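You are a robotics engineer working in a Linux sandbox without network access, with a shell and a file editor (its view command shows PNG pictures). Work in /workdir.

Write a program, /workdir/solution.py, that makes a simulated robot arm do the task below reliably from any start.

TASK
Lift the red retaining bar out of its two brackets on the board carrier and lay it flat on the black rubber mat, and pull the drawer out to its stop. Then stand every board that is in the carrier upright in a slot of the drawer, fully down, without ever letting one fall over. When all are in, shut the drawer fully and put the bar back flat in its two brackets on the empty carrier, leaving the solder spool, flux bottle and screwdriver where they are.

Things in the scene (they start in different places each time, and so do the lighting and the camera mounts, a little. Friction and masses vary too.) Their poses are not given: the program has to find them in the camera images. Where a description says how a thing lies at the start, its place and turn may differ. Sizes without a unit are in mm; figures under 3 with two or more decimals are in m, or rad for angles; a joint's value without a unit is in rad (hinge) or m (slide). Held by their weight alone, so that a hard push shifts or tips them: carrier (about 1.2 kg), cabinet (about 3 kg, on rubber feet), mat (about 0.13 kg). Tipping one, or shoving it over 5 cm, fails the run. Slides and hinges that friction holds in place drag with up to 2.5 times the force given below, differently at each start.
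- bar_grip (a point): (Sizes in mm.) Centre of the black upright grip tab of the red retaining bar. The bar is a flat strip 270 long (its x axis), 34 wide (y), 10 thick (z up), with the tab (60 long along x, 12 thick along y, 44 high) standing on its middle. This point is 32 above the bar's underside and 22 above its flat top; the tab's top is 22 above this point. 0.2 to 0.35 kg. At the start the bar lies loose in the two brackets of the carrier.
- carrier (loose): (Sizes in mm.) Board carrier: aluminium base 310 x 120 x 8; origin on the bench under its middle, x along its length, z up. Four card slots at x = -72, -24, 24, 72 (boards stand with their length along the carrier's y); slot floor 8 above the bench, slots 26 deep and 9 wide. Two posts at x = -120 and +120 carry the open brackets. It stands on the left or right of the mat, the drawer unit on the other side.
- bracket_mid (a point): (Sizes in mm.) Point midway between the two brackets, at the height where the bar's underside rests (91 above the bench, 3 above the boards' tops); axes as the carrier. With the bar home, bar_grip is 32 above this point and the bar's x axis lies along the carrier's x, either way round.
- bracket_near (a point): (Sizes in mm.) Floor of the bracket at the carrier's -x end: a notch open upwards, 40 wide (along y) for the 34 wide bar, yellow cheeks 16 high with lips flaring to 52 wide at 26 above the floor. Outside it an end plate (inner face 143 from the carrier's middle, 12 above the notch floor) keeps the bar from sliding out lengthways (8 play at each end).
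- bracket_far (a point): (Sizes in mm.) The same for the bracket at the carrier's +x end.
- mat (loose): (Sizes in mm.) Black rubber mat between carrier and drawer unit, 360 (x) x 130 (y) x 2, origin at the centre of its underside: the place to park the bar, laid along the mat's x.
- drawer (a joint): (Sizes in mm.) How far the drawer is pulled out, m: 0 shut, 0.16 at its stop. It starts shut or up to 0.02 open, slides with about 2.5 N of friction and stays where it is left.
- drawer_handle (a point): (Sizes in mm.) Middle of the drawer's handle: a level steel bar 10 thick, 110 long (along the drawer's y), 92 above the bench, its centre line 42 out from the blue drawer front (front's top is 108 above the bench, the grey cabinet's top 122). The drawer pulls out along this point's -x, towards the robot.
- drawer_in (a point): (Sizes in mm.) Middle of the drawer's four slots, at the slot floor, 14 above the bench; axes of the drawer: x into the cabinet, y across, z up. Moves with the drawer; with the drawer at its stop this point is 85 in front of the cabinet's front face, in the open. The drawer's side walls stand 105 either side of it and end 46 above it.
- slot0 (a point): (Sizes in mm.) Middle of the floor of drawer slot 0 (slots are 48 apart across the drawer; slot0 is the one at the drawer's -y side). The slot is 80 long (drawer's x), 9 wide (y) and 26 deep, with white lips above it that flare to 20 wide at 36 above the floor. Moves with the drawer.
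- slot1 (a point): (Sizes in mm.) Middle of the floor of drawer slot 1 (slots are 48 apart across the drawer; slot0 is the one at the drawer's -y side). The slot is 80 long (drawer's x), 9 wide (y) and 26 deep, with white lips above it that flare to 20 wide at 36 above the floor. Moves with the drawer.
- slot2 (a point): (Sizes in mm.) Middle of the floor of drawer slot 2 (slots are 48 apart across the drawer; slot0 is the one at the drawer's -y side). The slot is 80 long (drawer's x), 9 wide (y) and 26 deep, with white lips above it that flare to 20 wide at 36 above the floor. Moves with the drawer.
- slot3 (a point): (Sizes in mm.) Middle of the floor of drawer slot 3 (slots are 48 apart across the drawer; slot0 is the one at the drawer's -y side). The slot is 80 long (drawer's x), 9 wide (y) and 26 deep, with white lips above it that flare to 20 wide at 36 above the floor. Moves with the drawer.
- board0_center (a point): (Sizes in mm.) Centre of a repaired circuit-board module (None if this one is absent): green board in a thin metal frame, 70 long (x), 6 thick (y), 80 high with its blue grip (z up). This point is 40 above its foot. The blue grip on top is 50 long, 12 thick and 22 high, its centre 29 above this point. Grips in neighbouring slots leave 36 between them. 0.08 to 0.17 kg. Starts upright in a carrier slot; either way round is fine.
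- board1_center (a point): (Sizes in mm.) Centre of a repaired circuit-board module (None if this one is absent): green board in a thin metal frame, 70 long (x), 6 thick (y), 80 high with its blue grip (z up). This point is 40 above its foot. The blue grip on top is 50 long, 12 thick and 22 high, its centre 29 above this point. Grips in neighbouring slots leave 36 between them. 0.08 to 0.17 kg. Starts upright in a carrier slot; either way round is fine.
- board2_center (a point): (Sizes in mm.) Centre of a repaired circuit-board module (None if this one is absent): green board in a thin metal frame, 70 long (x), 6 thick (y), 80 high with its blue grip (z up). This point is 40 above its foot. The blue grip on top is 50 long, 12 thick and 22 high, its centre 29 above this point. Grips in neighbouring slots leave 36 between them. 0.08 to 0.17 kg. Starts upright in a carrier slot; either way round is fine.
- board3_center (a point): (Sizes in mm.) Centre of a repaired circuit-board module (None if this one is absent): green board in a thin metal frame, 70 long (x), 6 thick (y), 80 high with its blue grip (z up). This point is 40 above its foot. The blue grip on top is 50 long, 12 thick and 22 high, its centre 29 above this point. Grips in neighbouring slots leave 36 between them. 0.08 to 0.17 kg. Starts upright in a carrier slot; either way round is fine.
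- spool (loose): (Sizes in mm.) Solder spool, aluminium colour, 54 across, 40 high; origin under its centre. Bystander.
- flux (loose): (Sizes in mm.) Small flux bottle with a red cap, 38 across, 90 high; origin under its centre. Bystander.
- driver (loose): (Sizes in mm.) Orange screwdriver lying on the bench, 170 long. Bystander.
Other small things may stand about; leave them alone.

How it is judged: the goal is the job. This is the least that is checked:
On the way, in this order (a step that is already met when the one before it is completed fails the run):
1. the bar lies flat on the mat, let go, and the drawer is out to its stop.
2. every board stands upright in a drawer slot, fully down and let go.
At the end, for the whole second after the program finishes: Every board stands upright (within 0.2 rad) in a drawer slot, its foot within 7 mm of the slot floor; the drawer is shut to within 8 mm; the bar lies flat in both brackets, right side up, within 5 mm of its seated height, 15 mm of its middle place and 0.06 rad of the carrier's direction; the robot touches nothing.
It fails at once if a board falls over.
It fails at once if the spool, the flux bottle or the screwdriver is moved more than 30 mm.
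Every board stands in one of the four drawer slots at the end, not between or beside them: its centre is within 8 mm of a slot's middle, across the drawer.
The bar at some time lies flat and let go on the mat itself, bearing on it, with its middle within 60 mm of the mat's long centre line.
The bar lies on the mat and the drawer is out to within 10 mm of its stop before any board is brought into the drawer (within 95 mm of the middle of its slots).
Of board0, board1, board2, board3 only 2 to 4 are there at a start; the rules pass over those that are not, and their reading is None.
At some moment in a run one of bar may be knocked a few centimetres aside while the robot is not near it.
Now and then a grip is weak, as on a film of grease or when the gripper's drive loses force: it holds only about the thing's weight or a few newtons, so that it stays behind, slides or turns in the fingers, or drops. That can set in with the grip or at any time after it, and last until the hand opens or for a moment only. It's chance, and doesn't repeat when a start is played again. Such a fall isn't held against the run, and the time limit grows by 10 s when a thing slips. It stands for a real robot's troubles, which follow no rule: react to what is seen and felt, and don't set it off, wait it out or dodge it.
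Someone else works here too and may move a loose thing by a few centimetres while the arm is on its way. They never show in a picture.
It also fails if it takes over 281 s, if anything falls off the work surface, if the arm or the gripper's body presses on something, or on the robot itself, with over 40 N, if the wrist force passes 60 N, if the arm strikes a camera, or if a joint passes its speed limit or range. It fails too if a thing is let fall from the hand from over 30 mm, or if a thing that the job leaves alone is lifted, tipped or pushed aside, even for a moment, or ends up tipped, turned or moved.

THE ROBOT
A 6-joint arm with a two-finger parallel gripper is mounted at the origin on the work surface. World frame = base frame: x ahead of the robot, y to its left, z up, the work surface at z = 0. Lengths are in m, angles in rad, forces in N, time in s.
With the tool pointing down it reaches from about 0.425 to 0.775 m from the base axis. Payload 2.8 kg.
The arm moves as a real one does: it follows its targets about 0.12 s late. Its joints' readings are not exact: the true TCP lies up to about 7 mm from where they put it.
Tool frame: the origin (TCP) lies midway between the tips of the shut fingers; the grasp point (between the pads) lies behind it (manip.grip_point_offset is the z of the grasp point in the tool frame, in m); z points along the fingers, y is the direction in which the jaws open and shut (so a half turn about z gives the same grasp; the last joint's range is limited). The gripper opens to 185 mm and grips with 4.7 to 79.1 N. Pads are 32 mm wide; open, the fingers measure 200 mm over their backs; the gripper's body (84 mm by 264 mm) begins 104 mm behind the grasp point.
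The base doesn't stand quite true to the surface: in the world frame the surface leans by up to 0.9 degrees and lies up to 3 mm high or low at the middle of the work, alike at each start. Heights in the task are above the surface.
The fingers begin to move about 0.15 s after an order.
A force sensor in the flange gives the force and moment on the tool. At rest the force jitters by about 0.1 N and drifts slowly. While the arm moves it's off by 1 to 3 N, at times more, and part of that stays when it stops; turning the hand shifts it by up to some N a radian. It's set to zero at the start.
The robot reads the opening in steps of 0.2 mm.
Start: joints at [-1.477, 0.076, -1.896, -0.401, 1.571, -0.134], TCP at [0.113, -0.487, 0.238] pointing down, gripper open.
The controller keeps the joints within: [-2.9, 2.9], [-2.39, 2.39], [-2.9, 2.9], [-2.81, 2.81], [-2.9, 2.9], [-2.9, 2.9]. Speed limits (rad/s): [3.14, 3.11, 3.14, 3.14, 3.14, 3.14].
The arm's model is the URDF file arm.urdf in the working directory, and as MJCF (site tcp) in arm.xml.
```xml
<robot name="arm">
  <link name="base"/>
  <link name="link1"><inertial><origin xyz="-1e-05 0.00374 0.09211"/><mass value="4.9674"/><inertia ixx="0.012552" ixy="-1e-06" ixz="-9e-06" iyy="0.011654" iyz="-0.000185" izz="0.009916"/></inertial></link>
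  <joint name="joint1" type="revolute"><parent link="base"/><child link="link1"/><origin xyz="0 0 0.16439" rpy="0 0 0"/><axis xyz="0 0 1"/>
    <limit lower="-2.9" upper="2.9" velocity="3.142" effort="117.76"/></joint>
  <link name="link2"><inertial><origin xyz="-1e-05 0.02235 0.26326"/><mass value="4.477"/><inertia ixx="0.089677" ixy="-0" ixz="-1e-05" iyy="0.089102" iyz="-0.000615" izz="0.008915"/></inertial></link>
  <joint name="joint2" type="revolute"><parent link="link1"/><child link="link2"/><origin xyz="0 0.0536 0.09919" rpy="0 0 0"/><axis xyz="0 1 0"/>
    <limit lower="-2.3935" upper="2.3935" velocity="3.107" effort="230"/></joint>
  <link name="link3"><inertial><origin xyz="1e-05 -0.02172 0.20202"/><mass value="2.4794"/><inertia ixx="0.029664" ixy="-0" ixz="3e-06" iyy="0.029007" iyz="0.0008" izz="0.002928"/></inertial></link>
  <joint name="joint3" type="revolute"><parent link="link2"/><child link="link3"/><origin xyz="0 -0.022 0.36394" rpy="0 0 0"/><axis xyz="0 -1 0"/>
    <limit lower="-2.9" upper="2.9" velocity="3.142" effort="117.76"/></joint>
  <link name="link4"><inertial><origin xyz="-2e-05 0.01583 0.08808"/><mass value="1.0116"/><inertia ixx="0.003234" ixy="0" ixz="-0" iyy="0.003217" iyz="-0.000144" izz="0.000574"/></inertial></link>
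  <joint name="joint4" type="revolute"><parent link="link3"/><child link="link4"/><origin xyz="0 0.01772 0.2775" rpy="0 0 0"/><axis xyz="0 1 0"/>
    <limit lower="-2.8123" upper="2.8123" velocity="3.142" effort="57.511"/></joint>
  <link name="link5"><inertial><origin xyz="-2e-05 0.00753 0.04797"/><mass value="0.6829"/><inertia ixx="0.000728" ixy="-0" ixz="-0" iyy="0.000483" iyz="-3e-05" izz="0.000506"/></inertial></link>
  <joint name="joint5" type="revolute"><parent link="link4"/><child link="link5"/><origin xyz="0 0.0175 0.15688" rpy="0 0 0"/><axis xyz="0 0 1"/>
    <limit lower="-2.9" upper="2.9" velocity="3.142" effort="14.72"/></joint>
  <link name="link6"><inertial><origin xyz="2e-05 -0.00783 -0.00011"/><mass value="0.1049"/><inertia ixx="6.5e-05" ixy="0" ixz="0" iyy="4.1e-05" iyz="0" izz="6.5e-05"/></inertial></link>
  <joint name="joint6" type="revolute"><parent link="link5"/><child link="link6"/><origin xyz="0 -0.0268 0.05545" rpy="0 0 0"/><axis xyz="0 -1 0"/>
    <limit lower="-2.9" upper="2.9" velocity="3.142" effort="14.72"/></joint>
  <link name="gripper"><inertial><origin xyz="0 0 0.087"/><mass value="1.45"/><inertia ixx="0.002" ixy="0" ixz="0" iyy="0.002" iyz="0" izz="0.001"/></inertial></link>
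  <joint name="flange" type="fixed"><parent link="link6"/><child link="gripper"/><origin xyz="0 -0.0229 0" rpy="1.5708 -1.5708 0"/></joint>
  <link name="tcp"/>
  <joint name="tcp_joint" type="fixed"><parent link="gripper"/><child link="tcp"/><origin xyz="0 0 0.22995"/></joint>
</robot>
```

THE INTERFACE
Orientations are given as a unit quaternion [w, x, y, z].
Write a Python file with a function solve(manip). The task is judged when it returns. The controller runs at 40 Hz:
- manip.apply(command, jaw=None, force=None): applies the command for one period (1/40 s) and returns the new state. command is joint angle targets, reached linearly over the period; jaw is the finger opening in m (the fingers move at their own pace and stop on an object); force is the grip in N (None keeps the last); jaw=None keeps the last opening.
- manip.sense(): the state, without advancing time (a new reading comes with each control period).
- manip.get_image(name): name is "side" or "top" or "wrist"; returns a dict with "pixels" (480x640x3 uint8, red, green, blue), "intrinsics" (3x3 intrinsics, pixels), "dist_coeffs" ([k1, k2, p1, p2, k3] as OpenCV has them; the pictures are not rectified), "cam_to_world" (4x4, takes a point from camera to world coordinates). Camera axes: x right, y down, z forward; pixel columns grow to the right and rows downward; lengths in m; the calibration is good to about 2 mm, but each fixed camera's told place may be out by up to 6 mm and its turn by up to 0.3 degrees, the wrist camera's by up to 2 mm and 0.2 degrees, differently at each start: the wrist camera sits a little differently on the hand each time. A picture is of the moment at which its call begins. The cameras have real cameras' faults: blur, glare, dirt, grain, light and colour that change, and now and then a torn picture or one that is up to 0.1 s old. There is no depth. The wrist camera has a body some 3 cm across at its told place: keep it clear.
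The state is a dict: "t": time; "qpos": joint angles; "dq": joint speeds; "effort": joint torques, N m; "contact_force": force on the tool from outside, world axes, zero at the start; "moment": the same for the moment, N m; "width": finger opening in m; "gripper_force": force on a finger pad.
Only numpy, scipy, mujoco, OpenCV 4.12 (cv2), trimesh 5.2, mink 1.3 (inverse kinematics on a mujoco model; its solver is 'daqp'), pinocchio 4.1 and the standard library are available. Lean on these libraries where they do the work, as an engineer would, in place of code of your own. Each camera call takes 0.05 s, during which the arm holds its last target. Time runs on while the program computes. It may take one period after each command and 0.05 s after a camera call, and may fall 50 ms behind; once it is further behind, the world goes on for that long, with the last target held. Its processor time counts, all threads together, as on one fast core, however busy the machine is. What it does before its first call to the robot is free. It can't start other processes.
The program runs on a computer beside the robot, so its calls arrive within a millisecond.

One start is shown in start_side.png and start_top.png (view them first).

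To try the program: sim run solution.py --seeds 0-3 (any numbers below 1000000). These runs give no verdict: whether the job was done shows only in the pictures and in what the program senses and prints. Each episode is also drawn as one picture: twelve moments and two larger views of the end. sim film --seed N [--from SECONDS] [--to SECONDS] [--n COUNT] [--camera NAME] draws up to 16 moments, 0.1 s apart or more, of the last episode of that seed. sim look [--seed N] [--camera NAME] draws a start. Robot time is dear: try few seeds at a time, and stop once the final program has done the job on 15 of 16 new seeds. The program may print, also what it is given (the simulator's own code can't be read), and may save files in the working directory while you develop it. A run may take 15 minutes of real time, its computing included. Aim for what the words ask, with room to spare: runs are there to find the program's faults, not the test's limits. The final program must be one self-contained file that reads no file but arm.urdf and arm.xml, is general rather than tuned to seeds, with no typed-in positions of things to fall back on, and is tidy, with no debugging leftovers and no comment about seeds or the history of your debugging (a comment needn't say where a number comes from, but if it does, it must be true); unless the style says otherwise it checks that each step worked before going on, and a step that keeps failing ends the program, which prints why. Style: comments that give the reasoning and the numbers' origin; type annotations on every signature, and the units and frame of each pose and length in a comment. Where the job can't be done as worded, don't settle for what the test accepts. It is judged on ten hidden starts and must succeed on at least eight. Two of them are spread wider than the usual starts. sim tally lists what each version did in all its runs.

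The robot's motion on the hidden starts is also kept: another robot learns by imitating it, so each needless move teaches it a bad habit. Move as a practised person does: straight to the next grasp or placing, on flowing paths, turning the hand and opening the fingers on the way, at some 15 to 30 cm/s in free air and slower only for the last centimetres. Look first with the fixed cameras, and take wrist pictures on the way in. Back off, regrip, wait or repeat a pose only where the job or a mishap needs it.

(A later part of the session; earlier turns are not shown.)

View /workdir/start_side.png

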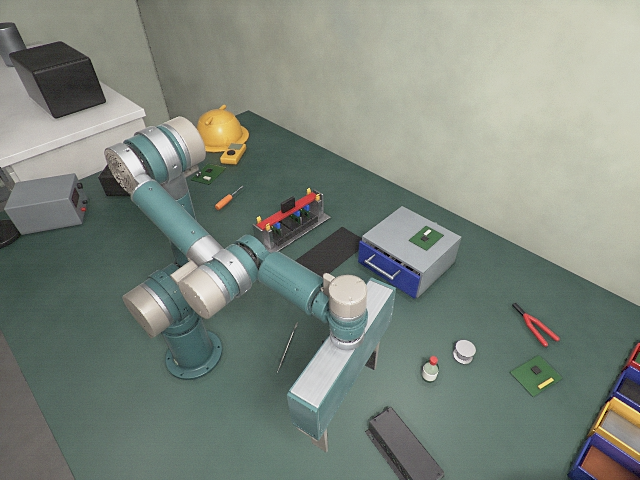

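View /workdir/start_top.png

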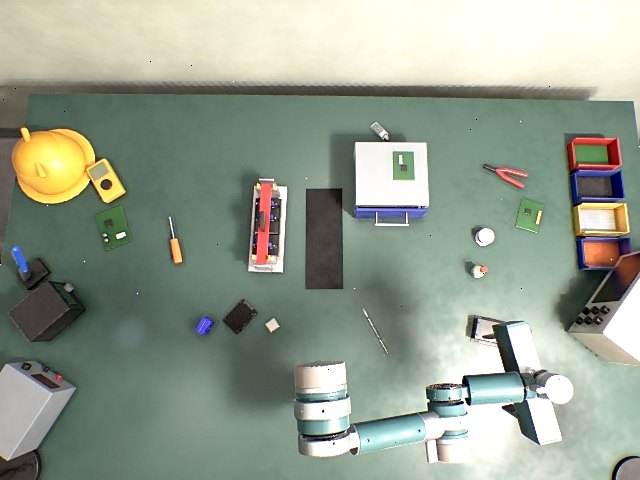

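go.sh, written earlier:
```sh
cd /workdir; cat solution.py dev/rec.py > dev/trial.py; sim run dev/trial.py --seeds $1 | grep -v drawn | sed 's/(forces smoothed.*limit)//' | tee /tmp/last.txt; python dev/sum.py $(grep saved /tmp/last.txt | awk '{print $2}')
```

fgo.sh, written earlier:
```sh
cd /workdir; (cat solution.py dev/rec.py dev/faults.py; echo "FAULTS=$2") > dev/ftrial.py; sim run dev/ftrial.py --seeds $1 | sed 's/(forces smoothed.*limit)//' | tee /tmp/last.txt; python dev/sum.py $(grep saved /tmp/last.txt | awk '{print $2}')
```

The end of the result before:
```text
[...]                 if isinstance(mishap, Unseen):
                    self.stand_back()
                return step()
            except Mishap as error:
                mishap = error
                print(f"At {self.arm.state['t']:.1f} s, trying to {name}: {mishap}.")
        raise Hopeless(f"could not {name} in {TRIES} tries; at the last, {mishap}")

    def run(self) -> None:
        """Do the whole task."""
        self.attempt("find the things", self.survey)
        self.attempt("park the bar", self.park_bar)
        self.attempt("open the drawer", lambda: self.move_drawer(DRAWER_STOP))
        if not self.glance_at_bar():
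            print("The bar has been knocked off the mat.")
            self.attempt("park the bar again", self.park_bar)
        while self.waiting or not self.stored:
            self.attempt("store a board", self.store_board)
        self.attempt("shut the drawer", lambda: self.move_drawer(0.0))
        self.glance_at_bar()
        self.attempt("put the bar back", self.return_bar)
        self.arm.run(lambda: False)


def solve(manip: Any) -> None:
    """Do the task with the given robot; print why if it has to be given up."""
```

```bash
cd /workdir && sed -n 1120,1140p solution.py; sed -n 284,292p solution.py; cat dev/faults.py; cat dev/an.py; cat dev/go.sh; cat dev/fgo.sh; cat dev/trial.py; ls data | tail -40
```

```bash
cd /workdir && python dev/an.py 2263110 r 30 42; python dev/an.py 2263110 t 33 39 2; sim tally
```

```text
    """Do the task with the given robot; print why if it has to be given up."""
    cv2.setNumThreads(1)  # all threads' time counts, and these pictures are too small to gain from more
    job = Job(manip, mujoco.MjModel.from_xml_path("arm.xml"))
    try:
        job.run()
        print(f"Done: {len(job.stored)} boards stored, drawer shut, bar back in its brackets.")
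    except (Hopeless, Mishap) as error:
        print(f"Giving up: {error}.")
        plan = np.array([[cell, 0, -half[0] * cell], [0, cell, -half[1] * cell], [0, 0, height], [0, 0, 1]])
        view = cv2.warpPerspective(picture.pixels, picture.projection @ guess @ plan, tuple(2 * half + 1),
                                   flags=cv2.INTER_LINEAR | cv2.WARP_INVERSE_MAP, borderMode=cv2.BORDER_REPLICATE)
        view = cv2.transform(view, CONTRASTS[None, int(colour)])
        for along_x in (1, 0):
            slope = cv2.Sobel(view, cv2.CV_32F, along_x, 1 - along_x, scale=0.25)
            slope = (100 * slope / (np.abs(slope) + 20)).astype(np.int8)
            votes += [slope, -slope]
    windows = sliding_window_view(np.array(votes), tuple(2 * steps[::-1] + 1), axis=(1, 2))

# ---- fault injection (not part of the solution)
_N = {}; _S = dict(drop=None, open=False, black=0, weak=0)
def _count(k): _N[k] = _N.get(k, 0) + 1; return (k, _N[k])
_ap, _gi, _init = _Rec.apply, _Rec.get_image, Job.__init__
def _i(self, *a): _init(self, *a); _S['job'] = self
Job.__init__ = _i
def _apply(s, q, jaw=None, force=None):
    if _S['drop'] and _S['drop'](): _S['drop'] = None; _S['open'] = True; print('  [inject: fingers forced open]')
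    if jaw: _S['open'] = False; _S['weak'] = 0
    return _ap(s, q, .022 if _S['open'] else jaw, 6. if _S['weak'] else force)
def _image(s, n):
    im = _gi(s, n)
    if n == 'wrist' and _S['black']: _S['black'] -= 1; im = dict(im, pixels=im['pixels'] * 0)
    return im
_Rec.apply, _Rec.get_image = _apply, _image
_lower, _slide, _appr, _lift, _pick = Job.lower, Job.slide_drawer, Job.approach, Job.lift, Job.pick_board
def lower(self, goal, doubt):
    f = FAULTS.get(_count('lower'))
    if f == 'drop': _S['drop'] = lambda: self.arm.stance()[2] < goal[2] + .024
    elif f is not None:
        d = np.r_[self.arm.hand()[:3, :3] @ (*f, 0), 0]; print('  [inject: aim error]', f); self.arm.go(self.arm.bound_for() + d, .1)
    return _lower(self, goal, doubt)
def slide(self, o):
    f = FAULTS.get(_count('slide')); p = self.arm.stance()
    if f == 'drop': _S['drop'] = lambda: np.linalg.norm(self.arm.stance() - p) > .06
    return _slide(self, o) and f != 'unfelt'
def appr(self, aim, see, gate, name):
    f = FAULTS.get(_count(name))
    if f == 'black': _S['black'] = 14; print('  [inject: blind]')
    if f == 'moved':
        print('  [inject: carrier belief moved]'); D = pose((.03, -.035, 0)); self.carrier = D @ self.carrier @ pose((0, 0, 0), .1); self.board = self.carrier_slot(min(self.waiting, default=0))
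        if self.bar_seated: self.bar = self.seat()
    return _appr(self, aim, see, gate, name)
def lift(self):
    f = FAULTS.get(_count('lift')); z = self.arm.stance()[2]
    if f == 'weak': _S['weak'] = 1
    if f == 'early': _S['drop'] = lambda: True
    if f == 'drop': _S['drop'] = lambda: self.arm.stance()[2] > z + .002
    return _lift(self)
Job.lower, Job.slide_drawer, Job.approach, Job.lift = lower, slide, appr, lift
import sys; sys.path.insert(0,'/workdir/dev'); sys.path.insert(0,'/workdir')
from u import *; from mont import mont
import solution as S, glob
def load(k): return pickle.load(open(f'/workdir/data/run_{k}.pkl','rb'))
def shp(f):
    if f['shape'] is None: return getattr(S,f['name'])
    s=S.Shape.__new__(S.Shape); s.__dict__=f['shape']; return s
def pic(L,f):
    im=dict(L['ims'][f['im']]); T=im['cam_to_world'].copy(); T[:3,3]=f['eye']; im['cam_to_world']=T; sc=[]
    for b,T in f['screens']:
        s=S.Shape.__new__(S.Shape); s.boxes=b; sc.append((s,T))
    return S.Picture(im,sc,S.WRIST_ROWS if im['cam']=='wrist' else 480)
def st(T): return '%6.1f %6.1f %6.1f %7.4f'%(*T[:3,3]*1e3,S.yaw_of(T))
def report(L,a=0,b=1e9):
    R=[]
    for i,im in enumerate(L['ims']):
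        F={}
        for f in L['fits']:
            if f['im']==i and (f['name'] not in F or f['support']>F[f['name']]['support']+.03): F[f['name']]=f
        bl=[None if v is None else round(v) for j,v in L['blue'] if j==i]
        R.append((im['s']['t'],'#%d z%3.0f %s '%(i,fk(im['s']['qpos'])[2,3]*1e3,im['tag'].split('<')[1][:8])+' | '.join('%s %s s%.2f'%(n[:4],st(f['pose']),f['support'])+(' sl%.1f'%(f['slide']*1e3) if n=='DRAWER' else '') for n,f in F.items())+(' %s'%bl if bl else '')))
    for n,t0,t1,r,op,stn,sk in L['ev']:
        if n=='lower': R.append((t1,'   LOWER left %.1f'%(r*1e3)))
        if n=='slide_drawer': R.append((t1,'   SLIDE opening %.1f'%(op*1e3)))
        if n=='in_hand': R.append((t1+.001,'   INHAND %s s%.2f'%(st(r[0]),r[1])))
    for t,s in sorted(R):
        if a<=t<=b: print('%6.2f'%t,s)
def overlay(L,i):
    im=L['ims'][i]; v=im['pixels'][...,::-1].copy(); F={}
    if im['cam']!='wrist': v=cv2.undistort(v,im['intrinsics'],im['dist_coeffs'])
    for f in L['fits']:
        if f['im']==i and (f['name'] not in F or f['support']>F[f['name']]['support']+.03): F[f['name']]=f
    for f in F.values():
        p=pic(L,f); s=shp(f); idx=p.outline(s,f['pose'])
        for a in p.project(S.transform(f['pose'],s.points[idx]+np.outer(s.slides[idx],(f['slide'],0,0)))): cv2.circle(v,tuple(np.rint(a*16).astype(int)),14,(255,0,255),-1,cv2.LINE_AA,4)
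    cv2.putText(v,'#%d %.1f '%(i,im['s']['t'])+' '.join('%s %.2f'%(n,f['support']) for n,f in F.items()),(5,470),0,.6,(0,255,255),2); return v
def trace(L,a,b,k=1):
    for qc,s,jaw in [l for l in L['log'] if a<=l[1]['t']<=b][::k]:
        p=fk(s['qpos'])[:3,3]*1e3; m=s['moment']
        print('%.3f'%s['t'],p.round(1),(fk(qc)[:3,3]*1e3-p).round(1),np.array([-m[1]/.26,m[0]/.26,s['contact_force'][2]]).round(1),'w %.1f f %.1f'%(s['width']*1e3,s['gripper_force']))
if __name__=='__main__':
    L=load(sys.argv[1]); c=sys.argv[2] if len(sys.argv)>2 else 'r'; A=[float(x) for x in sys.argv[3:]]
    if c=='r': report(L,*A)
    if c=='t': trace(L,A[0],A[1],int(A[2]) if len(A)>2 else 1)
    if c=='i': cv2.imwrite('/tmp/m.png',mont([overlay(L,int(i)) for i in A],min(3,len(A))))
cd /workdir; cat solution.py dev/rec.py > dev/trial.py; sim run dev/trial.py --seeds $1 | grep -v drawn | sed 's/(forces smoothed.*limit)//' | tee /tmp/last.txt; python dev/sum.py $(grep saved /tmp/last.txt | awk '{print $2}')
cd /workdir; (cat solution.py dev/rec.py dev/faults.py; echo "FAULTS=$2") > dev/ftrial.py; sim run dev/ftrial.py --seeds $1 | sed 's/(forces smoothed.*limit)//' | tee /tmp/last.txt; python dev/sum.py $(grep saved /tmp/last.txt | awk '{print $2}')
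"""Move the boards from their carrier into the drawer, taking the retaining bar off first and putting it back last.

Seeing: every thing is a few boxes whose outline is fitted to a picture. The top camera gives first poses. The
wrist camera corrects them during each descent; it shares the joints' reading error with the hand, so that this
error drops out, and it also catches things that were moved meanwhile.
Moving: a lead point runs along waypoints, and the arm follows its moving average, which rounds the corners and
ramps the speed. Every contact is made slowly and watched with the force sensor.

Conventions: lengths in m (in mm where a comment says so), angles in rad, forces in N, times in s. A "pose" is a
4x4 matrix from a thing's own frame to the world frame as the joint readings give it. A "stance" is the hand's
(x, y, z, yaw) in that world frame: the TCP, and the heading of the tool's x axis, with the tool pointing down.
The "hand frame" is the tool frame turned so that z is up: x points to the camera's side, y along the jaws.
"""
from __future__ import annotations

from collections import deque
from collections.abc import Callable, Sequence
from dataclasses import dataclass, replace
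from typing import Any

import cv2
import mink
import mujoco
import numpy as np
from numpy.lib.stride_tricks import sliding_window_view

Array = np.ndarray
MM = 1e-3
PERIOD = 1 / 40  # s, the controller's


class Mishap(Exception):
    """A step went wrong in a way that trying again may mend."""


class Slipped(Mishap):
    """The thing in the hand has left its place between the fingers."""


class Unseen(Mishap):
    """A camera does not show a thing where it should be."""


class Hopeless(Exception):
    """The task cannot be finished."""


# ------------------------------------------------------------------------------------------------------- poses
def pose(position: Array | Sequence[float], yaw: float = 0.0) -> Array:
    """Level pose from a position (m) and a turn about z (rad), both in the parent frame."""
    matrix = np.eye(4)
    matrix[:2, :2] = [[np.cos(yaw), -np.sin(yaw)], [np.sin(yaw), np.cos(yaw)]]
    matrix[:3, 3] = position
    return matrix


def yaw_of(matrix: Array) -> float:
    """Heading (rad) of a pose's x axis in its parent frame."""
    return float(np.arctan2(matrix[1, 0], matrix[0, 0]))


def transform(matrix: Array, points: Array | Sequence[float]) -> Array:
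    """Points (m) given in a pose's own frame, expressed in its parent frame."""
    return np.asarray(points) @ matrix[:3, :3].T + matrix[:3, 3]


def relative(frame: Array, thing: Array) -> Array:
    """A world pose expressed in the frame of another world pose."""
    return np.linalg.inv(frame) @ thing


def stance_of(matrix: Array) -> Array:
    """The stance (world; m, rad) that puts the hand frame at a world pose."""
    return np.r_[matrix[:3, 3], yaw_of(matrix)]


def levelled(matrix: Array) -> Array:
    """The same pose without roll and pitch."""
    return pose(matrix[:3, 3], yaw_of(matrix))


def at_height(stance: Array, height: float) -> Array:
    """The same stance at another world z (m)."""
    return np.r_[stance[:2], height, stance[3]]


# ------------------------------------------------------------------------------------------------------ shapes
# Weights on (red, green, blue) under which a part is brighter than what lies round it. Differences of channels
# cancel glare and shade. The bench is green, so bare metal stands out best in red and black things in green.
RED, NOT_RED, BLUE, YELLOW, BRIGHT, DARK = range(6)
CONTRASTS = np.array([[1, -1, 0], [-1, 1, 0], [-.3, -.7, 1], [.6, .4, -1], [.7, .15, .15], [-.15, -.7, -.15]],
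                     np.float32)


@dataclass
class Block:
    """An upright box in a thing's own frame. It hides what is behind it; with a colour, its outline is tracked."""
    x: tuple[float, float]  # mm
    y: tuple[float, float]  # mm
    z: tuple[float, float]  # mm; equal values make it a level face, all of whose edges are tracked
    colour: int | None = None
    sides: str = "xXyY"  # the sides that are tracked: x is the -x side, X the +x side, likewise y
    foot: bool = True  # whether lower edges are tracked; no use where a shiny floor mirrors the block
    slides: bool = False  # whether it can slide along x against the rest of the thing


def mirrored(block: Block, axes: str) -> list[Block]:
    """A block and its mirror images in the given axes of its thing."""
    blocks = [block]
    for axis in axes:
        swap = str.maketrans(axis + axis.upper(), axis.upper() + axis)
        blocks += [replace(b, sides=b.sides.translate(swap), **{axis: tuple(-v for v in getattr(b, axis)[::-1])})
                   for b in blocks]
    return blocks


class Shape:
    """A thing's blocks, and points every `spacing` along their level edges; all in m in the thing's own frame."""

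    def __init__(self, blocks: Sequence[Block], spacing: float = 0.006) -> None:
        self.boxes = np.array([[b.x, b.y, b.z] for b in blocks]) * MM  # indexed by block, axis, low or high
        rows = [np.zeros((0, 9))]
        for block, box in zip(blocks, self.boxes):
            # A side's top edge is on the outline when the side faces away from the camera, else its lower edge is.
            levels = [(box[2, 1], -1), (box[2, 0], 1)][:1 + block.foot] if box[2, 1] > box[2, 0] else [(box[2, 1], 0)]
            for side in block.sides if block.colour is not None else "":
                axis, end = "xy".index(side.lower()), int(side.isupper())
                low, high = box[1 - axis]
                along = np.linspace(low, high, max(3, round((high - low) / spacing)) + 2)[1:-1]
                for height, facing in levels:
                    row = np.zeros((len(along), 9))
                    row[:, axis], row[:, 1 - axis], row[:, 2] = box[axis, end], along, height
                    row[:, 3 + axis] = 2 * end - 1
                    row[:, 6:] = facing, block.colour, block.slides
                    rows.append(row)
        table = np.vstack(rows)
        self.points, self.outward = table[:, :3], table[:, 3:6]
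        self.facing, self.colour, self.slides = table[:, 6], table[:, 7].astype(int), table[:, 8]

    def hides(self, eye: Array, points: Array, margin: float) -> Array:
        """Which points the blocks, grown by a margin, hide from the eye (slab test; all in m, own frame)."""
        solids = self.boxes[self.boxes[:, 2, 1] > self.boxes[:, 2, 0]]
        rays = (eye - points).T + 1e-12
        low, high = (solids[:, :, :1] - margin - points.T) / rays, (solids[:, :, 1:] + margin - points.T) / rays
        enter, leave = np.minimum(low, high).max(1), np.maximum(low, high).min(1)
        return ((enter < leave) & (leave > 0) & (enter < 1)).any(0)

    def outline(self, eye: Array) -> Array:
        """Indices of the edge points that make up the outline as seen from the eye (m, own frame)."""
        index = np.flatnonzero(np.einsum("ij,ij->i", eye - self.points, self.outward) * self.facing >= 0)
        return index[~self.hides(eye, self.points[index], -0.2 * MM)]


# Sizes are the task's; those it does not give (racks, posts, lip tips, drawer front, cabinet, fingers) were
# measured in camera pictures.
SLOTS = (-72, -24, 24, 72)  # mm, along the carrier's x and along the drawer's y
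BAR_SEAT = 0.091  # m, the bar's underside in the carrier's frame
CARRIER_FLOOR, DRAWER_FLOOR, MAT_TOP = 0.008, 0.014, 0.002  # m above the bench
SLOT_DEPTH = 0.026  # m, of carrier and drawer slots, without the lips
DRAWER_STOP = 0.160  # m of opening
HANDLE = (-0.127, 0.0, 0.092)  # m, drawer frame
TAB_WIDTH, HANDLE_WIDTH = 0.012, 0.010  # m across the jaws; the boards' grips are as thick as the bar's tab

# Bar frame: origin in the middle of the underside. The tab's sides mirror the red, so only its top is tracked.
BAR = Shape([Block((-135, 135), (-17, 17), (0, 10), RED), Block((-30, 30), (-6, 6), (10, 52)),
             Block((-29, 29), (-5.5, 5.5), (54, 54), NOT_RED)], 0.004)
# Mat and carrier frames: as in the task.
MAT = Shape([Block((-180, 180), (-65, 65), (2, 2), DARK)], 0.008)
CARRIER = Shape([Block((-155, 155), (-60, 60), (0, 8), BRIGHT),  # base
                 Block((-100, 100), (-44, 44), (8, 34), DARK, foot=False),  # rack
< truncated lines 276-983 >
... self.skews.append(np.median(self.skews[1:] or self.skews) + gripped.pose[1, 3])
                        return
            arm.halt()
            arm.go(start, SLOT_SPEED)
            arm.feel(lambda: arm.jump()[2] > 4)
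        except Slipped:
            pass  # it has hardly risen, so it is back in its place
        self.let_go()
        raise Mishap("the grip did not hold")

    def lower(self, goal: Array, doubt: float) -> float:
        """Lower the held thing until it bears, expected at a stance within a doubt (m); returns the height left (m)."""
        arm = self.arm
        for _ in range(4):
            if arm.bound_for()[2] > goal[2] + doubt:
                arm.go(at_height(arm.bound_for(), goal[2] + doubt), SLOT_SPEED)
            arm.go(at_height(arm.bound_for(), goal[2] - 2 * doubt), TOUCH_SPEED)
            touched = arm.feel(lambda: arm.jump()[2] > 4, give=np.diag([1.0, 1.0, 0.0]))
            left, axes = arm.stance()[2] - goal[2], arm.hand()[:3, :3]
            if not touched or left < doubt + 0.002:
                break
            arm.wait(0.05)
            along, across, _ = arm.push() @ axes
            if abs(across) > 2:  # on a lip: step the way it pushes
                aside = (0, np.sign(across) * 0.0012, 0.001)
            elif left > SLOT_DEPTH - 0.005:  # on an end of the slot: the moment points to that end
                aside = (-np.sign(along) * 0.003, 0, 0.003)
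            else:  # it has slid down in the fingers
                break
            arm.go(arm.bound_for() + np.r_[axes @ aside, 0], SLOT_SPEED)
            arm.run(lambda: False)
        return left

    def let_go(self) -> None:
        """Open the hand."""
        self.held = None
        self.arm.open()

    # ---- the bar
    def pick_bar(self) -> None:
        """Take the bar by its tab, wherever it lies."""
        gate = 0.054 - BAR_HOLD + MARGIN  # the tab's top is 54 mm above the underside
        goal = self.approach(lambda: stance_of(self.bar @ pose((0, 0, BAR_HOLD))), self.see_bar, gate, "bar")
        self.grasp(goal, TAB_WIDTH, BAR_FORCE)
        self.lift(BAR, self.bar)
        self.bar_seated = False

    def move_bar(self, place: Callable[[], Array], see: Callable[[Picture], bool], done: Callable[[], bool],
                 walls: float, doubt: float, name: str) -> None:
        """Move the bar to a world pose that `see` keeps up to date, until `done` says that it lies there.

        The place has walls of a height (m) round it, and its own height is known within a doubt (m).
        """
        arm = self.arm
        if self.unchecked:
            self.rise(OVERVIEW)
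            arm.run(lambda: False)
            self.unchecked = False
            if not self.shown(self.see_fallen_bar):
                self.bar = pose((0, 0, self.mat[2, 3]))  # the top camera will look for it on the bench
                raise Unseen("the bar is not below the hand")
            if done():
                return
        if not self.held:
            self.pick_bar()
        goal = self.approach(lambda: stance_of(place() @ np.linalg.inv(self.held[1])), see,
                             walls + MARGIN + self.droop, name)
        left = self.lower(goal, doubt)
        if left > doubt + 0.002:  # if it has turned in the fingers, one end is down first: pressing on lays it flat
            resting = arm.tare[2]
            arm.go(at_height(arm.bound_for(), goal[2]), TOUCH_SPEED)
            arm.feel(lambda: arm.force()[2] - resting > 16)
            left = arm.stance()[2] - goal[2]
        if left > 0.054 - BAR_HOLD:  # more than it can have slid in the fingers
            raise Mishap(f"the bar is caught {left / MM:.0f} mm above the {name}")
        self.bar = pose((0, 0, np.clip(left, -doubt, doubt) / 2)) @ place()  # sight and touch count alike
        self.unchecked = True
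        self.let_go()
        self.rise(max(CLEAR, goal[2] + 0.09))
        arm.run(lambda: arm.stance()[2] > goal[2] + 0.03)  # from here the bar's far end is in view
        if not self.shown(lambda picture: self.see_bar(picture) and done()):
            raise Mishap(f"the bar does not lie right on the {name}")
        self.unchecked = False

    def park_bar(self) -> None:
        """Lay the bar in the middle of the mat. Between carrier and mat the bench's lean makes up to 6 mm."""
        self.move_bar(self.parking, self.see_mat, lambda: self.lies_on(self.mat, self.bar), 0.0, 0.007, "mat")

    def return_bar(self) -> None:
        """Lay the bar in its brackets, whose lips end 27 mm above its seat."""
        self.move_bar(self.seat, self.see_carrier, self.bar_in_brackets, 0.027, 0.004, "brackets")

    # ---- the drawer
    def aim_at_handle(self) -> Array:
        """The stance for gripping the handle: turned as for the carrier's boards, if the last joint's range allows."""
        stance = stance_of(self.drawer @ pose(HANDLE)) - (0, 0, HANDLE_HOLD, 0)
        outermost = transform(self.drawer, (HANDLE[0] + self.opening - DRAWER_STOP, 0, 0))
        turn = self.side() * np.pi / 2
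        # With the tool down, the last joint's angle is within 0.2 of the hand's bearing less its yaw.
        stance[3] += turn if abs(np.arctan2(outermost[1], outermost[0]) - stance[3] - turn) < 2.6 else -turn
        return stance

    def slide_drawer(self, opening: float) -> bool:
        """Slide the gripped drawer to its end at an opening (m); returns whether the end was felt where it is due."""
        arm, start, stroke = self.arm, self.arm.stance(), abs(opening - self.opening)
        sense = 1.0 if opening > DRAWER_STOP / 2 else -1.0
        way = -sense * pose((0, 0, 0), yaw_of(self.drawer))[:, 0]  # world, as a change of stance
        doubt = 0.007 if sense > 0 else 0.004  # m; pushing starts from the felt stop, pulling from a picture

        def travelled() -> float:
            # Fingers whose drive has weakened are forced apart, and the drawer stays behind by half of that.
            return (arm.stance() - start) @ way - max(arm.state["width"] - HANDLE_WIDTH, 0) / 2

        def at_end() -> bool:
            # The cabinet was found to slide at 8 N, not much above the drawer's drag: the end is only a small step.
            drag, done = -arm.push() @ way[:3], travelled()
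            if 0.005 < done < stroke - 0.015:
                self.drags.append(drag)
            return drag > (np.median(self.drags) + 1.5 if self.drags and done >= stroke - 0.015 else 14)

        arm.go(start + way * max(stroke - doubt, 0), 0.15)
        arm.go(start + way * (stroke + doubt), 0.02)
        try:
            felt = arm.feel(at_end, give=np.eye(3) - np.outer(way[:3], way[:3]))
        finally:
            self.drawer = pose(way[:3] * travelled()) @ self.drawer
            self.opening = float(np.clip(self.opening + sense * travelled(), 0, DRAWER_STOP))
        return felt and abs(self.opening - opening) < doubt + 0.001

    def move_drawer(self, opening: float) -> None:
        """Bring the drawer to its end at an opening (m). If the end is not felt, the top camera decides."""
        gate = 0.108 - HANDLE[2] + HANDLE_HOLD + MARGIN  # the drawer front is the highest thing near the fingers
        self.grasp(self.approach(self.aim_at_handle, self.see_drawer, gate, "drawer"), HANDLE_WIDTH, HANDLE_FORCE)
        felt = self.slide_drawer(opening)
        self.let_go()
        if not felt:
            print("The drawer's end was not felt; looking at the gap.")
            self.stand_back()
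            if abs(self.opening - opening) > 0.005:
                raise Mishap(f"the drawer is {abs(self.opening - opening) / MM:.0f} mm short of its end")
        self.opening = opening

    # ---- the boards
    def pick_board(self) -> None:
        """Lift the next board out of the carrier."""
        self.board = self.carrier_slot(min(self.waiting, default=0))
        goal = self.approach(lambda: stance_of(self.board @ pose((0, 0, BOARD_HOLD))), self.see_next_board,
                             0.080 - BOARD_HOLD + MARGIN, "next board")
        self.grasp(goal, TAB_WIDTH, BOARD_FORCE)
        self.lift(BOARD, self.board)

    def place_board(self) -> None:
        """Stand the held board in the target slot and let go of it."""
        def aim() -> Array:
            # The board stays upright while the slot leans with the bench: aim for the slot's middle depth.
            middle = levelled(self.drawer_slot(self.target) @ pose((0, 0, SLOT_DEPTH / 2)))
            return stance_of(middle @ pose((0, 0, -SLOT_DEPTH / 2)) @ np.linalg.inv(self.held[1]))

        # The lips end 37 mm above the slot's floor.
        left = self.lower(self.approach(aim, self.see_drawer, 0.037 + MARGIN, "drawer's slots"), 0.004)
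        if left > SLOT_DEPTH - 0.005:  # any lower, the foot is in the slot, on its floor if the board has slid
            raise Mishap(f"the board is caught {left / MM:.0f} mm above the slot's floor")
        self.unchecked = True
        self.let_go()

    def find_dropped_board(self) -> bool:
        """After a drop, returns True if the board stands in the drawer and False if it is back in the carrier."""
        def in_carrier(picture: Picture) -> bool:
            return self.see_carrier(picture) and (blueness(picture, self.carrier_slot(self.source)) or 0) > BLUE_ENOUGH

        self.rise(CLEAR + 0.03)
        self.arm.run(lambda: False)
        here = self.arm.stance()[:2]
        if np.linalg.norm(here - self.drawer_slot(self.target)[:2, 3]) < 0.06 and self.shown(self.see_board_stored):
            return True
        if np.linalg.norm(here - self.carrier_slot(self.source)[:2, 3]) < 0.06 and self.shown(in_carrier):
            return False
        raise Hopeless("a board has left the hand and stands in no slot")

    def store_board(self) -> None:
        """Move the next board to the free drawer slot nearest the carrier."""
        free = set(range(len(SLOTS))) - self.stored
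        self.target = max(free) if self.side() > 0 else min(free)
        if not (self.unchecked and self.find_dropped_board()):
            self.unchecked = False
            if not self.held:
                self.pick_board()
            self.place_board()
            self.rise(CLEAR)
            if not self.shown(self.see_board_stored):
                raise Mishap("the board is not seen standing in its slot")
        self.unchecked = False
        self.stored.add(self.target)
        self.waiting.discard(self.source)

    # ---- the whole
    def attempt(self, name: str, step: Callable[[], None]) -> None:
        """Do a step, trying again after a mishap."""
        mishap = None
        for _ in range(TRIES):
            try:
                if mishap and self.arm.holding is None:
                    self.unchecked |= self.held is not None  # it has dropped from the hand
                    self.let_go()
                if isinstance(mishap, Unseen):
                    self.stand_back()
                return step()
            except Mishap as error:
                mishap = error
                print(f"At {self.arm.state['t']:.1f} s, trying to {name}: {mishap}.")
        raise Hopeless(f"could not {name} in {TRIES} tries; at the last, {mishap}")

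    def run(self) -> None:
        """Do the whole task."""
        self.attempt("find the things", self.survey)
        self.attempt("park the bar", self.park_bar)
        self.attempt("open the drawer", lambda: self.move_drawer(DRAWER_STOP))
        if not self.glance_at_bar():
            print("The bar has been knocked off the mat.")
            self.attempt("park the bar again", self.park_bar)
        while self.waiting or not self.stored:
            self.attempt("store a board", self.store_board)
        self.attempt("shut the drawer", lambda: self.move_drawer(0.0))
        self.glance_at_bar()
        self.attempt("put the bar back", self.return_bar)
        self.arm.run(lambda: False)


def solve(manip: Any) -> None:
    """Do the task with the given robot; print why if it has to be given up."""
    cv2.setNumThreads(1)  # all threads' time counts, and these pictures are too small to gain from more
    job = Job(manip, mujoco.MjModel.from_xml_path("arm.xml"))
    try:
        job.run()
        print(f"Done: {len(job.stored)} boards stored, drawer shut, bar back in its brackets.")
    except (Hopeless, Mishap) as error:
        print(f"Giving up: {error}.")

# ---- development recorder (not part of the solution)
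import pickle as _pk, sys as _sys, time as _time
_solve, _refine, _blue = solve, refine, blueness
_L = dict(log=[], ims=[], fits=[], ev=[], blue=[])
class _Rec:
    def __init__(s, m): s.m = m; s.s = m.sense()
    def sense(s): return s.m.sense()
    def apply(s, q, jaw=None, force=None):
        s.s = s.m.apply(q, jaw=jaw, force=force); _L['log'].append((np.array(q), s.s, jaw)); return s.s
    def get_image(s, n):
        im = s.m.get_image(n); f = _sys._getframe(2); tag = []
        while f and len(tag) < 4: tag.append(f.f_code.co_name); f = f.f_back
        _L['ims'].append(dict(im, cam=n, s=s.s, tag='<'.join(tag))); return im
def refine(picture, shape, guess, freedom, spans=(9, 5, 3)):
    f = _refine(picture, shape, guess, freedom, spans)
    name = next((k for k in ('BAR', 'MAT', 'CARRIER', 'BOARD') if globals()[k] is shape), 'DRAWER')
    _L['fits'].append(dict(im=len(_L['ims']) - 1, name=name, guess=guess, freedom=freedom, spans=spans, pose=f.pose, support=f.support, slide=f.slide, shape=shape.__dict__ if name == 'DRAWER' else None, screens=[(s.boxes, T) for s, T in picture.screens], eye=picture.eye)); return f
def blueness(p, b):
    v = _blue(p, b); _L['blue'].append((len(_L['ims']) - 1, v)); return v
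def _wrap(n):
    fn = getattr(Job, n)
    def w(self, *a, **k):
        t = self.arm.state['t']; r = fn(self, *a, **k); _L['ev'].append((n, t, self.arm.state['t'], r, self.opening, self.arm.stance(), list(self.skews))); return r
    setattr(Job, n, w)
for _n in ('lower', 'approach', 'slide_drawer', 'grasp', 'in_hand', 'move_over'): _wrap(_n)
def solve(manip):
    try: _solve(_Rec(manip))
    finally:
        _L['ev'] = [(e[0], e[1], e[2], (e[3].pose, e[3].support) if isinstance(e[3], Fit) else e[3], *e[4:]) for e in _L['ev']]
        k = int(abs(_L['ims'][0]['cam_to_world'][0, 3]) * 1e7); _pk.dump(_L, open(f'data/run_{k}.pkl', 'wb')); print('saved', k)
run_2258530.pkl
run_2263110.pkl
run_2288482.pkl
run_2292584.pkl
run_2298027.pkl
run_2303217.pkl
run_2364031.pkl
run_2384824.pkl
run_2433513.pkl
run_2500485.pkl
run_2508469.pkl
run_2531794.pkl
run_2556982.pkl
run_2560144.pkl
run_2569072.pkl
servo.pkl
top_2156924.pkl
top_2188933.pkl
top_2199488.pkl
top_2233996.pkl
top_2258530.pkl
top_2263110.pkl
top_2288482.pkl
top_2292584.pkl
top_2298027.pkl
top_2303217.pkl
top_2384824.pkl
top_2395474.pkl
top_2409100.pkl
top_2416375.pkl
top_2433513.pkl
top_2500485.pkl
top_2507347.pkl
top_2508469.pkl
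top_2512662.pkl
top_2524663.pkl
top_2531794.pkl
top_2556982.pkl
top_2560144.pkl
top_2569072.pkl
```

```text
 31.23 #26 z210 wrist_pi DRAW  514.9  304.5   -0.7 -0.0430 s0.80 sl1.8
 31.40 #27 z184 wrist_pi DRAW  515.2  304.6   -1.6 -0.0449 s0.76 sl1.2
 35.05    LOWER left 26.5
 35.33 #28 z107 wrist_pi DRAW  516.0  304.2   -0.6 -0.0443 s0.73 sl-1.4
 35.50 #29 z124 wrist_pi DRAW  515.8  304.3   -0.7 -0.0451 s0.74 sl0.6
 39.15    LOWER left 24.9
 39.98 #30 z193 wrist_pi DRAW  516.4  304.5   -0.7 -0.0439 s0.82 sl-0.2
 40.15 #31 z180 wrist_pi DRAW  516.6  304.5   -1.6 -0.0445 s0.76 sl-2.0
 41.70    LOWER left -0.0
33.000 [516.8 283.4 104. ] [-1.4 -1.1 -8.6] [-0.9 -4.9  3.5] w 11.9 f 20.0
33.050 [517.5 283.1 102.3] [1.3 1.  3.5] [-0.6 -7.8  6.8] w 12.1 f 20.1
33.100 [517.2 282.2 100.2] [1.4 1.8 5.4] [ 1.3 -6.8 -1.4] w 11.9 f 20.1
33.150 [516.3 281.8  99.6] [2.1 1.9 5.6] [ 0.8 -3.8 -2. ] w 11.9 f 20.0
33.200 [516.5 281.9 100.4] [1.5 1.3 4.5] [-0.2 -3.9 -1.4] w 11.9 f 20.0
33.250 [516.9 282.1 101.3] [0.3 0.6 3. ] [-0.1 -4.2 -0.3] w 11.9 f 20.0
33.300 [517.  282.2 102. ] [-0.6 -0.2  1.7] [ 0.4 -1.9  0.1] w 11.9 f 20.0
33.350 [516.8 282.4 102.5] [-0.9 -0.7  0.9] [ 0.3 -1.4 -0.6] w 11.9 f 20.0
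33.400 [516.7 282.5 103.1] [-0.7 -1.   0.5] [ 0.3 -0.6 -0.5] w 11.9 f 20.0
33.450 [516.6 282.6 103.6] [-0.6 -1.1  0.1] [ 0.2 -0.1 -0.8] w 11.9 f 20.0
33.500 [516.6 282.6 103.9] [-0.3 -1.  -0.2] [ 0.3  0.  -0.4] w 11.9 f 20.0
33.550 [516.7 282.6 104.1] [ 0.5 -0.6 -0.5] [ 0.3  0.1 -0.2] w 11.9 f 20.0
33.600 [516.6 282.6 104.1] [ 0.5 -0.6 -1.8] [ 0.3  0.1 -0.7] w 11.9 f 20.0
33.650 [516.6 282.6 104.1] [ 0.5 -0.6 -2.9] [ 0.3  0.1 -0.6] w 11.9 f 20.0
33.700 [517.1 282.8 104.4] [ 0.1 -0.8 -5. ] [ 0.1 -0.  -0.5] w 11.9 f 20.0
33.750 [518.3 283.1 104.7] [-1.1 -1.1 -7.5] [ 0.3 -0.2  0.1] w 11.9 f 20.0
33.800 [519.  283.  103.7] [-1.8 -1.  -8.8] [-0.2 -4.5  3.3] w 11.9 f 20.0
33.850 [519.3 282.3 101.4] [1.6 1.1 3.7] [-0.  -7.   5.1] w 12.1 f 20.1
33.900 [518.5 281.6  98.9] [2.2 1.8 5.9] [ 0.8 -3.6 -3.9] w 11.9 f 20.0
33.950 [517.6 281.4  98.5] [2.8 1.8 6.1] [-0.3 -0.1 -2.8] w 11.9 f 20.0
34.000 [518.2 281.6  99.5] [1.7 1.2 4.7] [ 0.1 -1.8 -1.4] w 11.9 f 20.0
34.050 [518.8 281.8 100.7] [0.3 0.4 2.9] [ 0.1 -4.  -0.8] w 11.9 f 20.0
34.100 [518.8 281.8 101.3] [-0.5 -0.2  1.8] [ 0.5 -3.  -0.6] w 11.9 f 20.0
34.150 [518.7 281.9 101.8] [-0.8 -0.7  1.1] [ 0.2 -1.3 -1. ] w 11.9 f 20.0
34.200 [518.7 281.9 102.4] [-0.8 -0.8  0.6] [ 0.3  0.1 -0.7] w 11.9 f 20.0
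34.250 [518.8 281.9 103. ] [-0.7 -0.8  0.1] [ 0.4  0.1 -0.6] w 11.9 f 20.0
34.300 [518.8 281.9 103.4] [-0.5 -0.7 -0.3] [ 0.3  0.1 -0.5] w 11.9 f 20.0
34.350 [518.8 282.  103.6] [ 0.3 -0.4 -0.6] [ 0.3  0.1 -0.4] w 11.9 f 20.0
34.400 [518.8 281.9 103.6] [ 0.3 -0.4 -1.8] [ 0.2  0.1 -1. ] w 11.9 f 20.0
34.450 [518.8 281.9 103.6] [ 0.3 -0.4 -3. ] [ 0.2  0.1 -1.1] w 11.9 f 20.0
34.500 [519.2 282.2 103.9] [-0.1 -0.6 -5.1] [ 0.1  0.  -0.9] w 11.9 f 20.0
34.550 [520.3 282.5 104.1] [-1.2 -0.9 -7.5] [0.4 0.2 0.1] w 11.9 f 20.0
34.600 [520.8 282.4 102.9] [-1.7 -0.8 -8.7] [ 0.1 -3.   3.1] w 11.9 f 20.0
34.650 [521.  282.  100.7] [1.6 0.8 3.5] [-2.8 -6.2 10.7] w 11.9 f 20.1
34.700 [521.1 282.   99.5] [1.4 0.8 4.5] [-1.4 -4.  12.1] w 12.1 f 20.0
34.750 [521.2 281.9  99.9] [1.  0.8 3.8] [ 3.4 -3.2  4.8] w 11.9 f 20.0
34.800 [521.4 281.9 100.7] [0.2 0.4 2.6] [ 0.3 -2.6  2.3] w 11.9 f 20.0
34.850 [521.1 281.7 100.9] [-0.3 -0.1  1.9] [ 1.9 -1.5  2. ] w 11.9 f 20.0
34.900 [520.7 281.6 100.8] [-0.7 -0.6  1.4] [ 1.4 -0.1  1.5] w 11.9 f 20.0
34.950 [520.1 281.4 100.7] [-0.6 -0.8  1.3] [ 0.3 -0.1 -0.8] w 11.9 f 20.0
35.000 [519.9 281.3 100.9] [-0.2 -0.8  1.3] [ 0.3 -0.  -0.7] w 11.9 f 20.0
35.050 [519.9 281.2 101.3] [-0.2 -0.7  0.9] [ 0.3  0.1 -0.9] w 11.9 f 20.0
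35.100 [520.  281.1 101.7] [ 0.2 -0.3  1.1] [ 0.3  0.1 -0.7] w 11.9 f 20.0
35.150 [520.1 281.  102.1] [2.4 0.7 3.7] [ 0.3  0.1 -0.9] w 11.9 f 20.0
35.200 [519.9 280.9 102.3] [2.3 0.8 5.9] [ 0.4  0.1 -1.1] w 11.9 f 20.0
35.250 [519.6 280.7 102.9] [2.1 0.9 9.4] [ 0.3  0.1 -2.3] w 11.9 f 20.0
35.300 [519.5 280.6 105. ] [ 1.   1.  12.1] [ 0.3  0.1 -2.3] w 11.9 f 20.0
35.400 [519.2 280.5 114.5] [-4.1 -0.1  7.5] [ 0.  -0.  -1.4] w 11.9 f 20.0
35.450 [519.3 280.6 119.9] [-5.3 -0.4  3.1] [0.6 0.2 0.2] w 11.9 f 20.0
35.500 [518.5 280.3 123.6] [-4.6 -0.3 -0.3] [ 0.1  0.  -0.7] w 11.9 f 20.0
35.600 [518.1 280.1 127.3] [-1.1  0.4 -2.5] [ 0.2  0.  -0.2] w 11.9 f 20.0
35.650 [517.7 279.9 127.1] [-0.1  0.2 -2.8] [ 0.1 -0.  -1.6] w 11.9 f 20.0
35.700 [517.5 279.8 126.8] [ 1.5  0.2 -2.8] [ 0.2  0.  -0.7] w 11.9 f 20.0
35.750 [517.2 279.7 126. ] [ 3.6  0.2 -2.6] [ 0.1  0.  -1. ] w 11.9 f 20.0
35.800 [517.5 279.8 125. ] [ 6.4  0.6 -1.5] [-0.1 -0.  -1.2] w 11.9 f 20.0
35.850 [518.8 280.4 124.2] [ 6.  -0.1 -2.5] [ 0.3  0.1 -0.3] w 11.9 f 20.0
35.900 [520.3 280.8 122.9] [ 2.3 -1.6 -6.1] [ 0.4  0.2 -0.3] w 11.9 f 20.0
35.950 [521.5 280.8 120.9] [ 1.3 -1.6 -6.4] [0.6 0.1 0.3] w 11.9 f 20.0
36.000 [522.5 280.8 118.6] [ 0.3 -1.5 -6.5] [ 0.3  0.  -0.5] w 11.9 f 20.0
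36.050 [523.7 280.9 116.8] [-0.9 -1.6 -7.1] [ 0.5  0.1 -0.6] w 11.9 f 20.0
36.100 [524.3 280.9 114.6] [-1.3 -1.6 -7.3] [ 0.5  0.1 -0.2] w 11.9 f 20.0
36.150 [524.1 280.6 111.8] [-1.1 -1.3 -6.9] [ 0.4  0.1 -0.5] w 11.9 f 20.0
36.200 [523.7 280.3 108.9] [-0.7 -0.9 -6.4] [ 0.3  0.1 -0.3] w 11.9 f 20.0
36.250 [523.4 280.  106.1] [-0.4 -0.7 -6. ] [0.4 0.1 0.4] w 11.9 f 20.0
36.300 [523.3 279.9 103.4] [-0.2 -0.5 -5.7] [ 0.3  0.1 -0.2] w 11.9 f 20.0
36.350 [523.2 279.8 100.9] [-0.1 -0.4 -5.7] [-2.3 -0.3  8.2] w 11.9 f 20.0
36.400 [524.6 280.3 100.2] [-0.1  0.2  2.9] [-3.1 -1.6 19.3] w 11.9 f 20.0
36.450 [524.7 280.3 100.2] [-0.4  0.1  2.8] [ 1.5 -0.3 11.9] w 11.9 f 20.0
36.500 [524.7 280.3 100.4] [-0.2  0.   2.6] [3.8 0.4 6.8] w 11.9 f 20.0
36.550 [524.5 280.2 100.5] [ 0.4 -0.1  2.8] [3.4 0.4 6.5] w 11.9 f 20.0
36.600 [524.4 280.2 100.5] [ 1.  -0.2  3.3] [3.3 0.5 6.3] w 11.9 f 20.0
36.650 [524.5 280.1 100.6] [ 1.6 -0.2  3.8] [2.5 1.2 5.6] w 11.9 f 20.0
36.700 [524.6 280.  100.7] [ 2.  -0.1  4.1] [1.7 1.7 4.5] w 11.9 f 20.0
36.750 [524.7 279.8 100.8] [2.2 0.1 4.3] [1.1 1.4 3.5] w 11.9 f 20.0
36.800 [524.8 279.6 100.9] [2.1 0.3 4.1] [0.5 0.4 0.1] w 11.9 f 20.0
36.850 [524.9 279.4 101.2] [2.  0.5 3.8] [ 0.3  0.1 -0.9] w 11.9 f 20.0
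36.900 [525.1 279.3 101.7] [1.7 0.5 3.1] [ 0.4 -0.  -0.8] w 11.9 f 20.0
36.950 [525.5 279.4 102.3] [1.3 0.5 1.5] [ 0.3  0.  -0.9] w 11.9 f 20.0
37.000 [525.7 279.4 102.6] [-0.7 -0.3 -1.7] [ 0.4  0.  -0.5] w 11.9 f 20.0
37.050 [525.7 279.4 102.6] [-0.6 -0.3 -2.8] [ 0.4  0.1 -0.6] w 11.9 f 20.0
37.100 [525.9 279.5 102.7] [-0.7 -0.3 -4.6] [ 0.1 -0.  -1.6] w 11.9 f 20.0
37.150 [527.1 280.  103.4] [-1.8 -0.7 -7.4] [0.5 0.1 0.9] w 11.9 f 20.0
37.200 [527.8 280.2 102.8] [-2.4 -1.  -9.1] [0.4 0.2 0.4] w 11.9 f 20.0
37.250 [527.6 280.2 100.5] [-2.2 -0.9 -9.2] [-2.4 -0.6  7.7] w 11.9 f 20.0
37.300 [528.8 280.6  99.6] [-0.3 -0.   2.6] [-1.2 -2.4 20.9] w 11.9 f 20.0
37.350 [528.5 280.5  99.3] [-0.2 -0.1  2.7] [ 2.1  0.  11. ] w 11.9 f 20.0
37.400 [528.4 280.5  99.8] [-0.4 -0.3  1.9] [2.6 0.2 4.8] w 11.9 f 20.0
37.450 [528.5 280.5 100.4] [-1.1 -0.8  0.9] [1.3 0.  3.8] w 11.9 f 20.0
37.500 [528.1 280.3 100.3] [-1.5 -1.2  0.4] [2.8 0.8 5.5] w 11.9 f 20.0
37.550 [527.8 280.  100.4] [-1.9 -1.4 -0. ] [2.5 0.9 5.2] w 11.9 f 20.0
37.600 [527.5 279.7 100.4] [-1.6 -1.3 -0. ] [1.9 0.9 3.7] w 11.9 f 20.0
37.650 [527.2 279.4 100.5] [-1.2 -1.   0. ] [1.3 0.7 2.8] w 11.9 f 20.0
37.700 [527.1 279.1 100.6] [-0.9 -0.7  0. ] [0.9 0.5 1.2] w 11.9 f 20.0
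37.750 [527.  278.9 100.6] [-0.3 -0.3 -0. ] [0.6 0.4 0.6] w 11.9 f 20.0
37.800 [527.  278.9 100.7] [ 0.3 -0.  -1. ] [ 0.3  0.3 -0. ] w 11.9 f 20.0
37.850 [527.  278.9 100.7] [ 0.3 -0.  -1.8] [0.5 0.4 0.5] w 11.9 f 20.0
37.900 [526.9 278.9 100.6] [ 0.4  0.  -3.2] [0.4 0.3 1.8] w 11.9 f 20.0
37.950 [527.2 278.9 100.6] [ 0.1 -0.1 -5.2] [-0.  -0.   1.5] w 11.9 f 20.0
38.000 [527.8 279.2 100.3] [-0.6 -0.3 -7.2] [-2.1 -0.7  9.5] w 11.9 f 20.0
38.050 [528.9 279.6  99.8] [0.4 0.2 2.5] [-3.9 -1.2 20.3] w 11.9 f 20.0
38.100 [528.9 279.6  99.9] [0.2 0.1 2.2] [ 1.8 -0.1 11.5] w 11.9 f 20.0
38.150 [528.7 279.5 100.2] [ 0.  -0.1  1.6] [2.9 0.6 6.1] w 11.9 f 20.0
38.200 [528.3 279.3 100.3] [-0.2 -0.4  1. ] [2.8 0.5 5.7] w 11.9 f 20.0
38.250 [528.  279.2 100.3] [-0.8 -0.9  0.5] [2.8 0.6 5.9] w 11.9 f 20.0
38.300 [527.9 279.  100.3] [-1.4 -1.2 -0. ] [2.2 1.2 4.9] w 11.9 f 20.0
38.350 [527.8 278.7 100.4] [-1.4 -1.2  0. ] [2.2 1.2 4.7] w 11.9 f 20.0
38.400 [527.6 278.4 100.4] [-1.1 -0.9  0.1] [1.9 1.  4. ] w 11.9 f 20.0
38.450 [527.4 278.1 100.5] [-0.8 -0.6  0.1] [1.5 0.8 3. ] w 11.9 f 20.0
38.500 [527.3 278.  100.5] [-0.2 -0.2  0. ] [1.8 1.5 2.2] w 11.9 f 20.0
38.550 [527.3 278.  100.5] [ 0.4  0.  -1. ] [1.6 1.8 1.7] w 11.9 f 20.0
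38.600 [527.3 278.  100.5] [ 0.4  0.  -1.8] [1.7 1.8 1.6] w 11.9 f 20.0
38.650 [527.3 278.  100.5] [ 0.4  0.  -3.3] [1.7 1.8 2.3] w 11.9 f 20.0
38.700 [527.5 278.  100.4] [ 0.2 -0.  -5.2] [-1.   0.6  5.1] w 11.9 f 20.0
38.750 [528.2 278.3 100.1] [1.3 0.6 2.4] [-2.7 -1.  13.3] w 11.9 f 20.0
38.800 [528.6 278.4  99.9] [0.7 0.3 2.5] [-0.4 -0.5 14.4] w 11.9 f 20.0
38.850 [528.5 278.4 100.1] [0.5 0.2 2. ] [3.7 0.7 8. ] w 11.9 f 20.0
38.900 [528.2 278.2 100.2] [ 0.3 -0.   1.5] [3.1 0.6 6.2] w 11.9 f 20.0
38.950 [527.9 278.  100.3] [-0.2 -0.4  0.9] [3.1 0.8 6.4] w 11.9 f 20.0
39.000 [527.8 277.8 100.3] [-0.9 -0.9  0.4] [3.5 2.5 5.3] w 11.9 f 20.0
version 1, dev/probe0.py: 1 runs, on seeds 0; peak wrist force 0 N, highest fall 0 mm, largest shift of a thing to be left alone 0 mm
version 2, dev/probe1.py: 1 runs, on seeds 0; peak wrist force 3 N, highest fall 0 mm, largest shift of a thing to be left alone 0 mm
version 3, dev/probe2.py: 1 runs, on seeds 0; peak wrist force 16 N, highest fall 0 mm, largest shift of a thing to be left alone 0 mm
version 4, dev/probe3.py: 24 runs, on seeds 1-24; peak wrist force 0 N, highest fall 0 mm, largest shift of a thing to be left alone 0 mm
version 5, dev/trial.py: 1 runs, on seeds 0; peak wrist force 11 N, highest fall 0 mm, largest shift of a thing to be left alone 0 mm
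version 6, dev/trial.py: 6 runs, on seeds 1-6; peak wrist force 20 N, highest fall 2 mm, largest shift of a thing to be left alone 0 mm
version 7, dev/trial.py: 6 runs, on seeds 7-12; peak wrist force 27 N, highest fall 0 mm, largest shift of a thing to be left alone 0 mm
version 8, dev/trial.py: 6 runs, on seeds 12-17; peak wrist force 24 N, highest fall 0 mm, largest shift of a thing to be left alone 0 mm
version 9, dev/ftrial.py: 1 runs, on seeds 15; peak wrist force 26 N, highest fall 8 mm, largest shift of a thing to be left alone 0 mm
version 10, dev/ftrial.py: 1 runs, on seeds 14; peak wrist force 16 N, highest fall 9 mm, largest shift of a thing to be left alone 0 mm
The program as it stands hasn't run.
```

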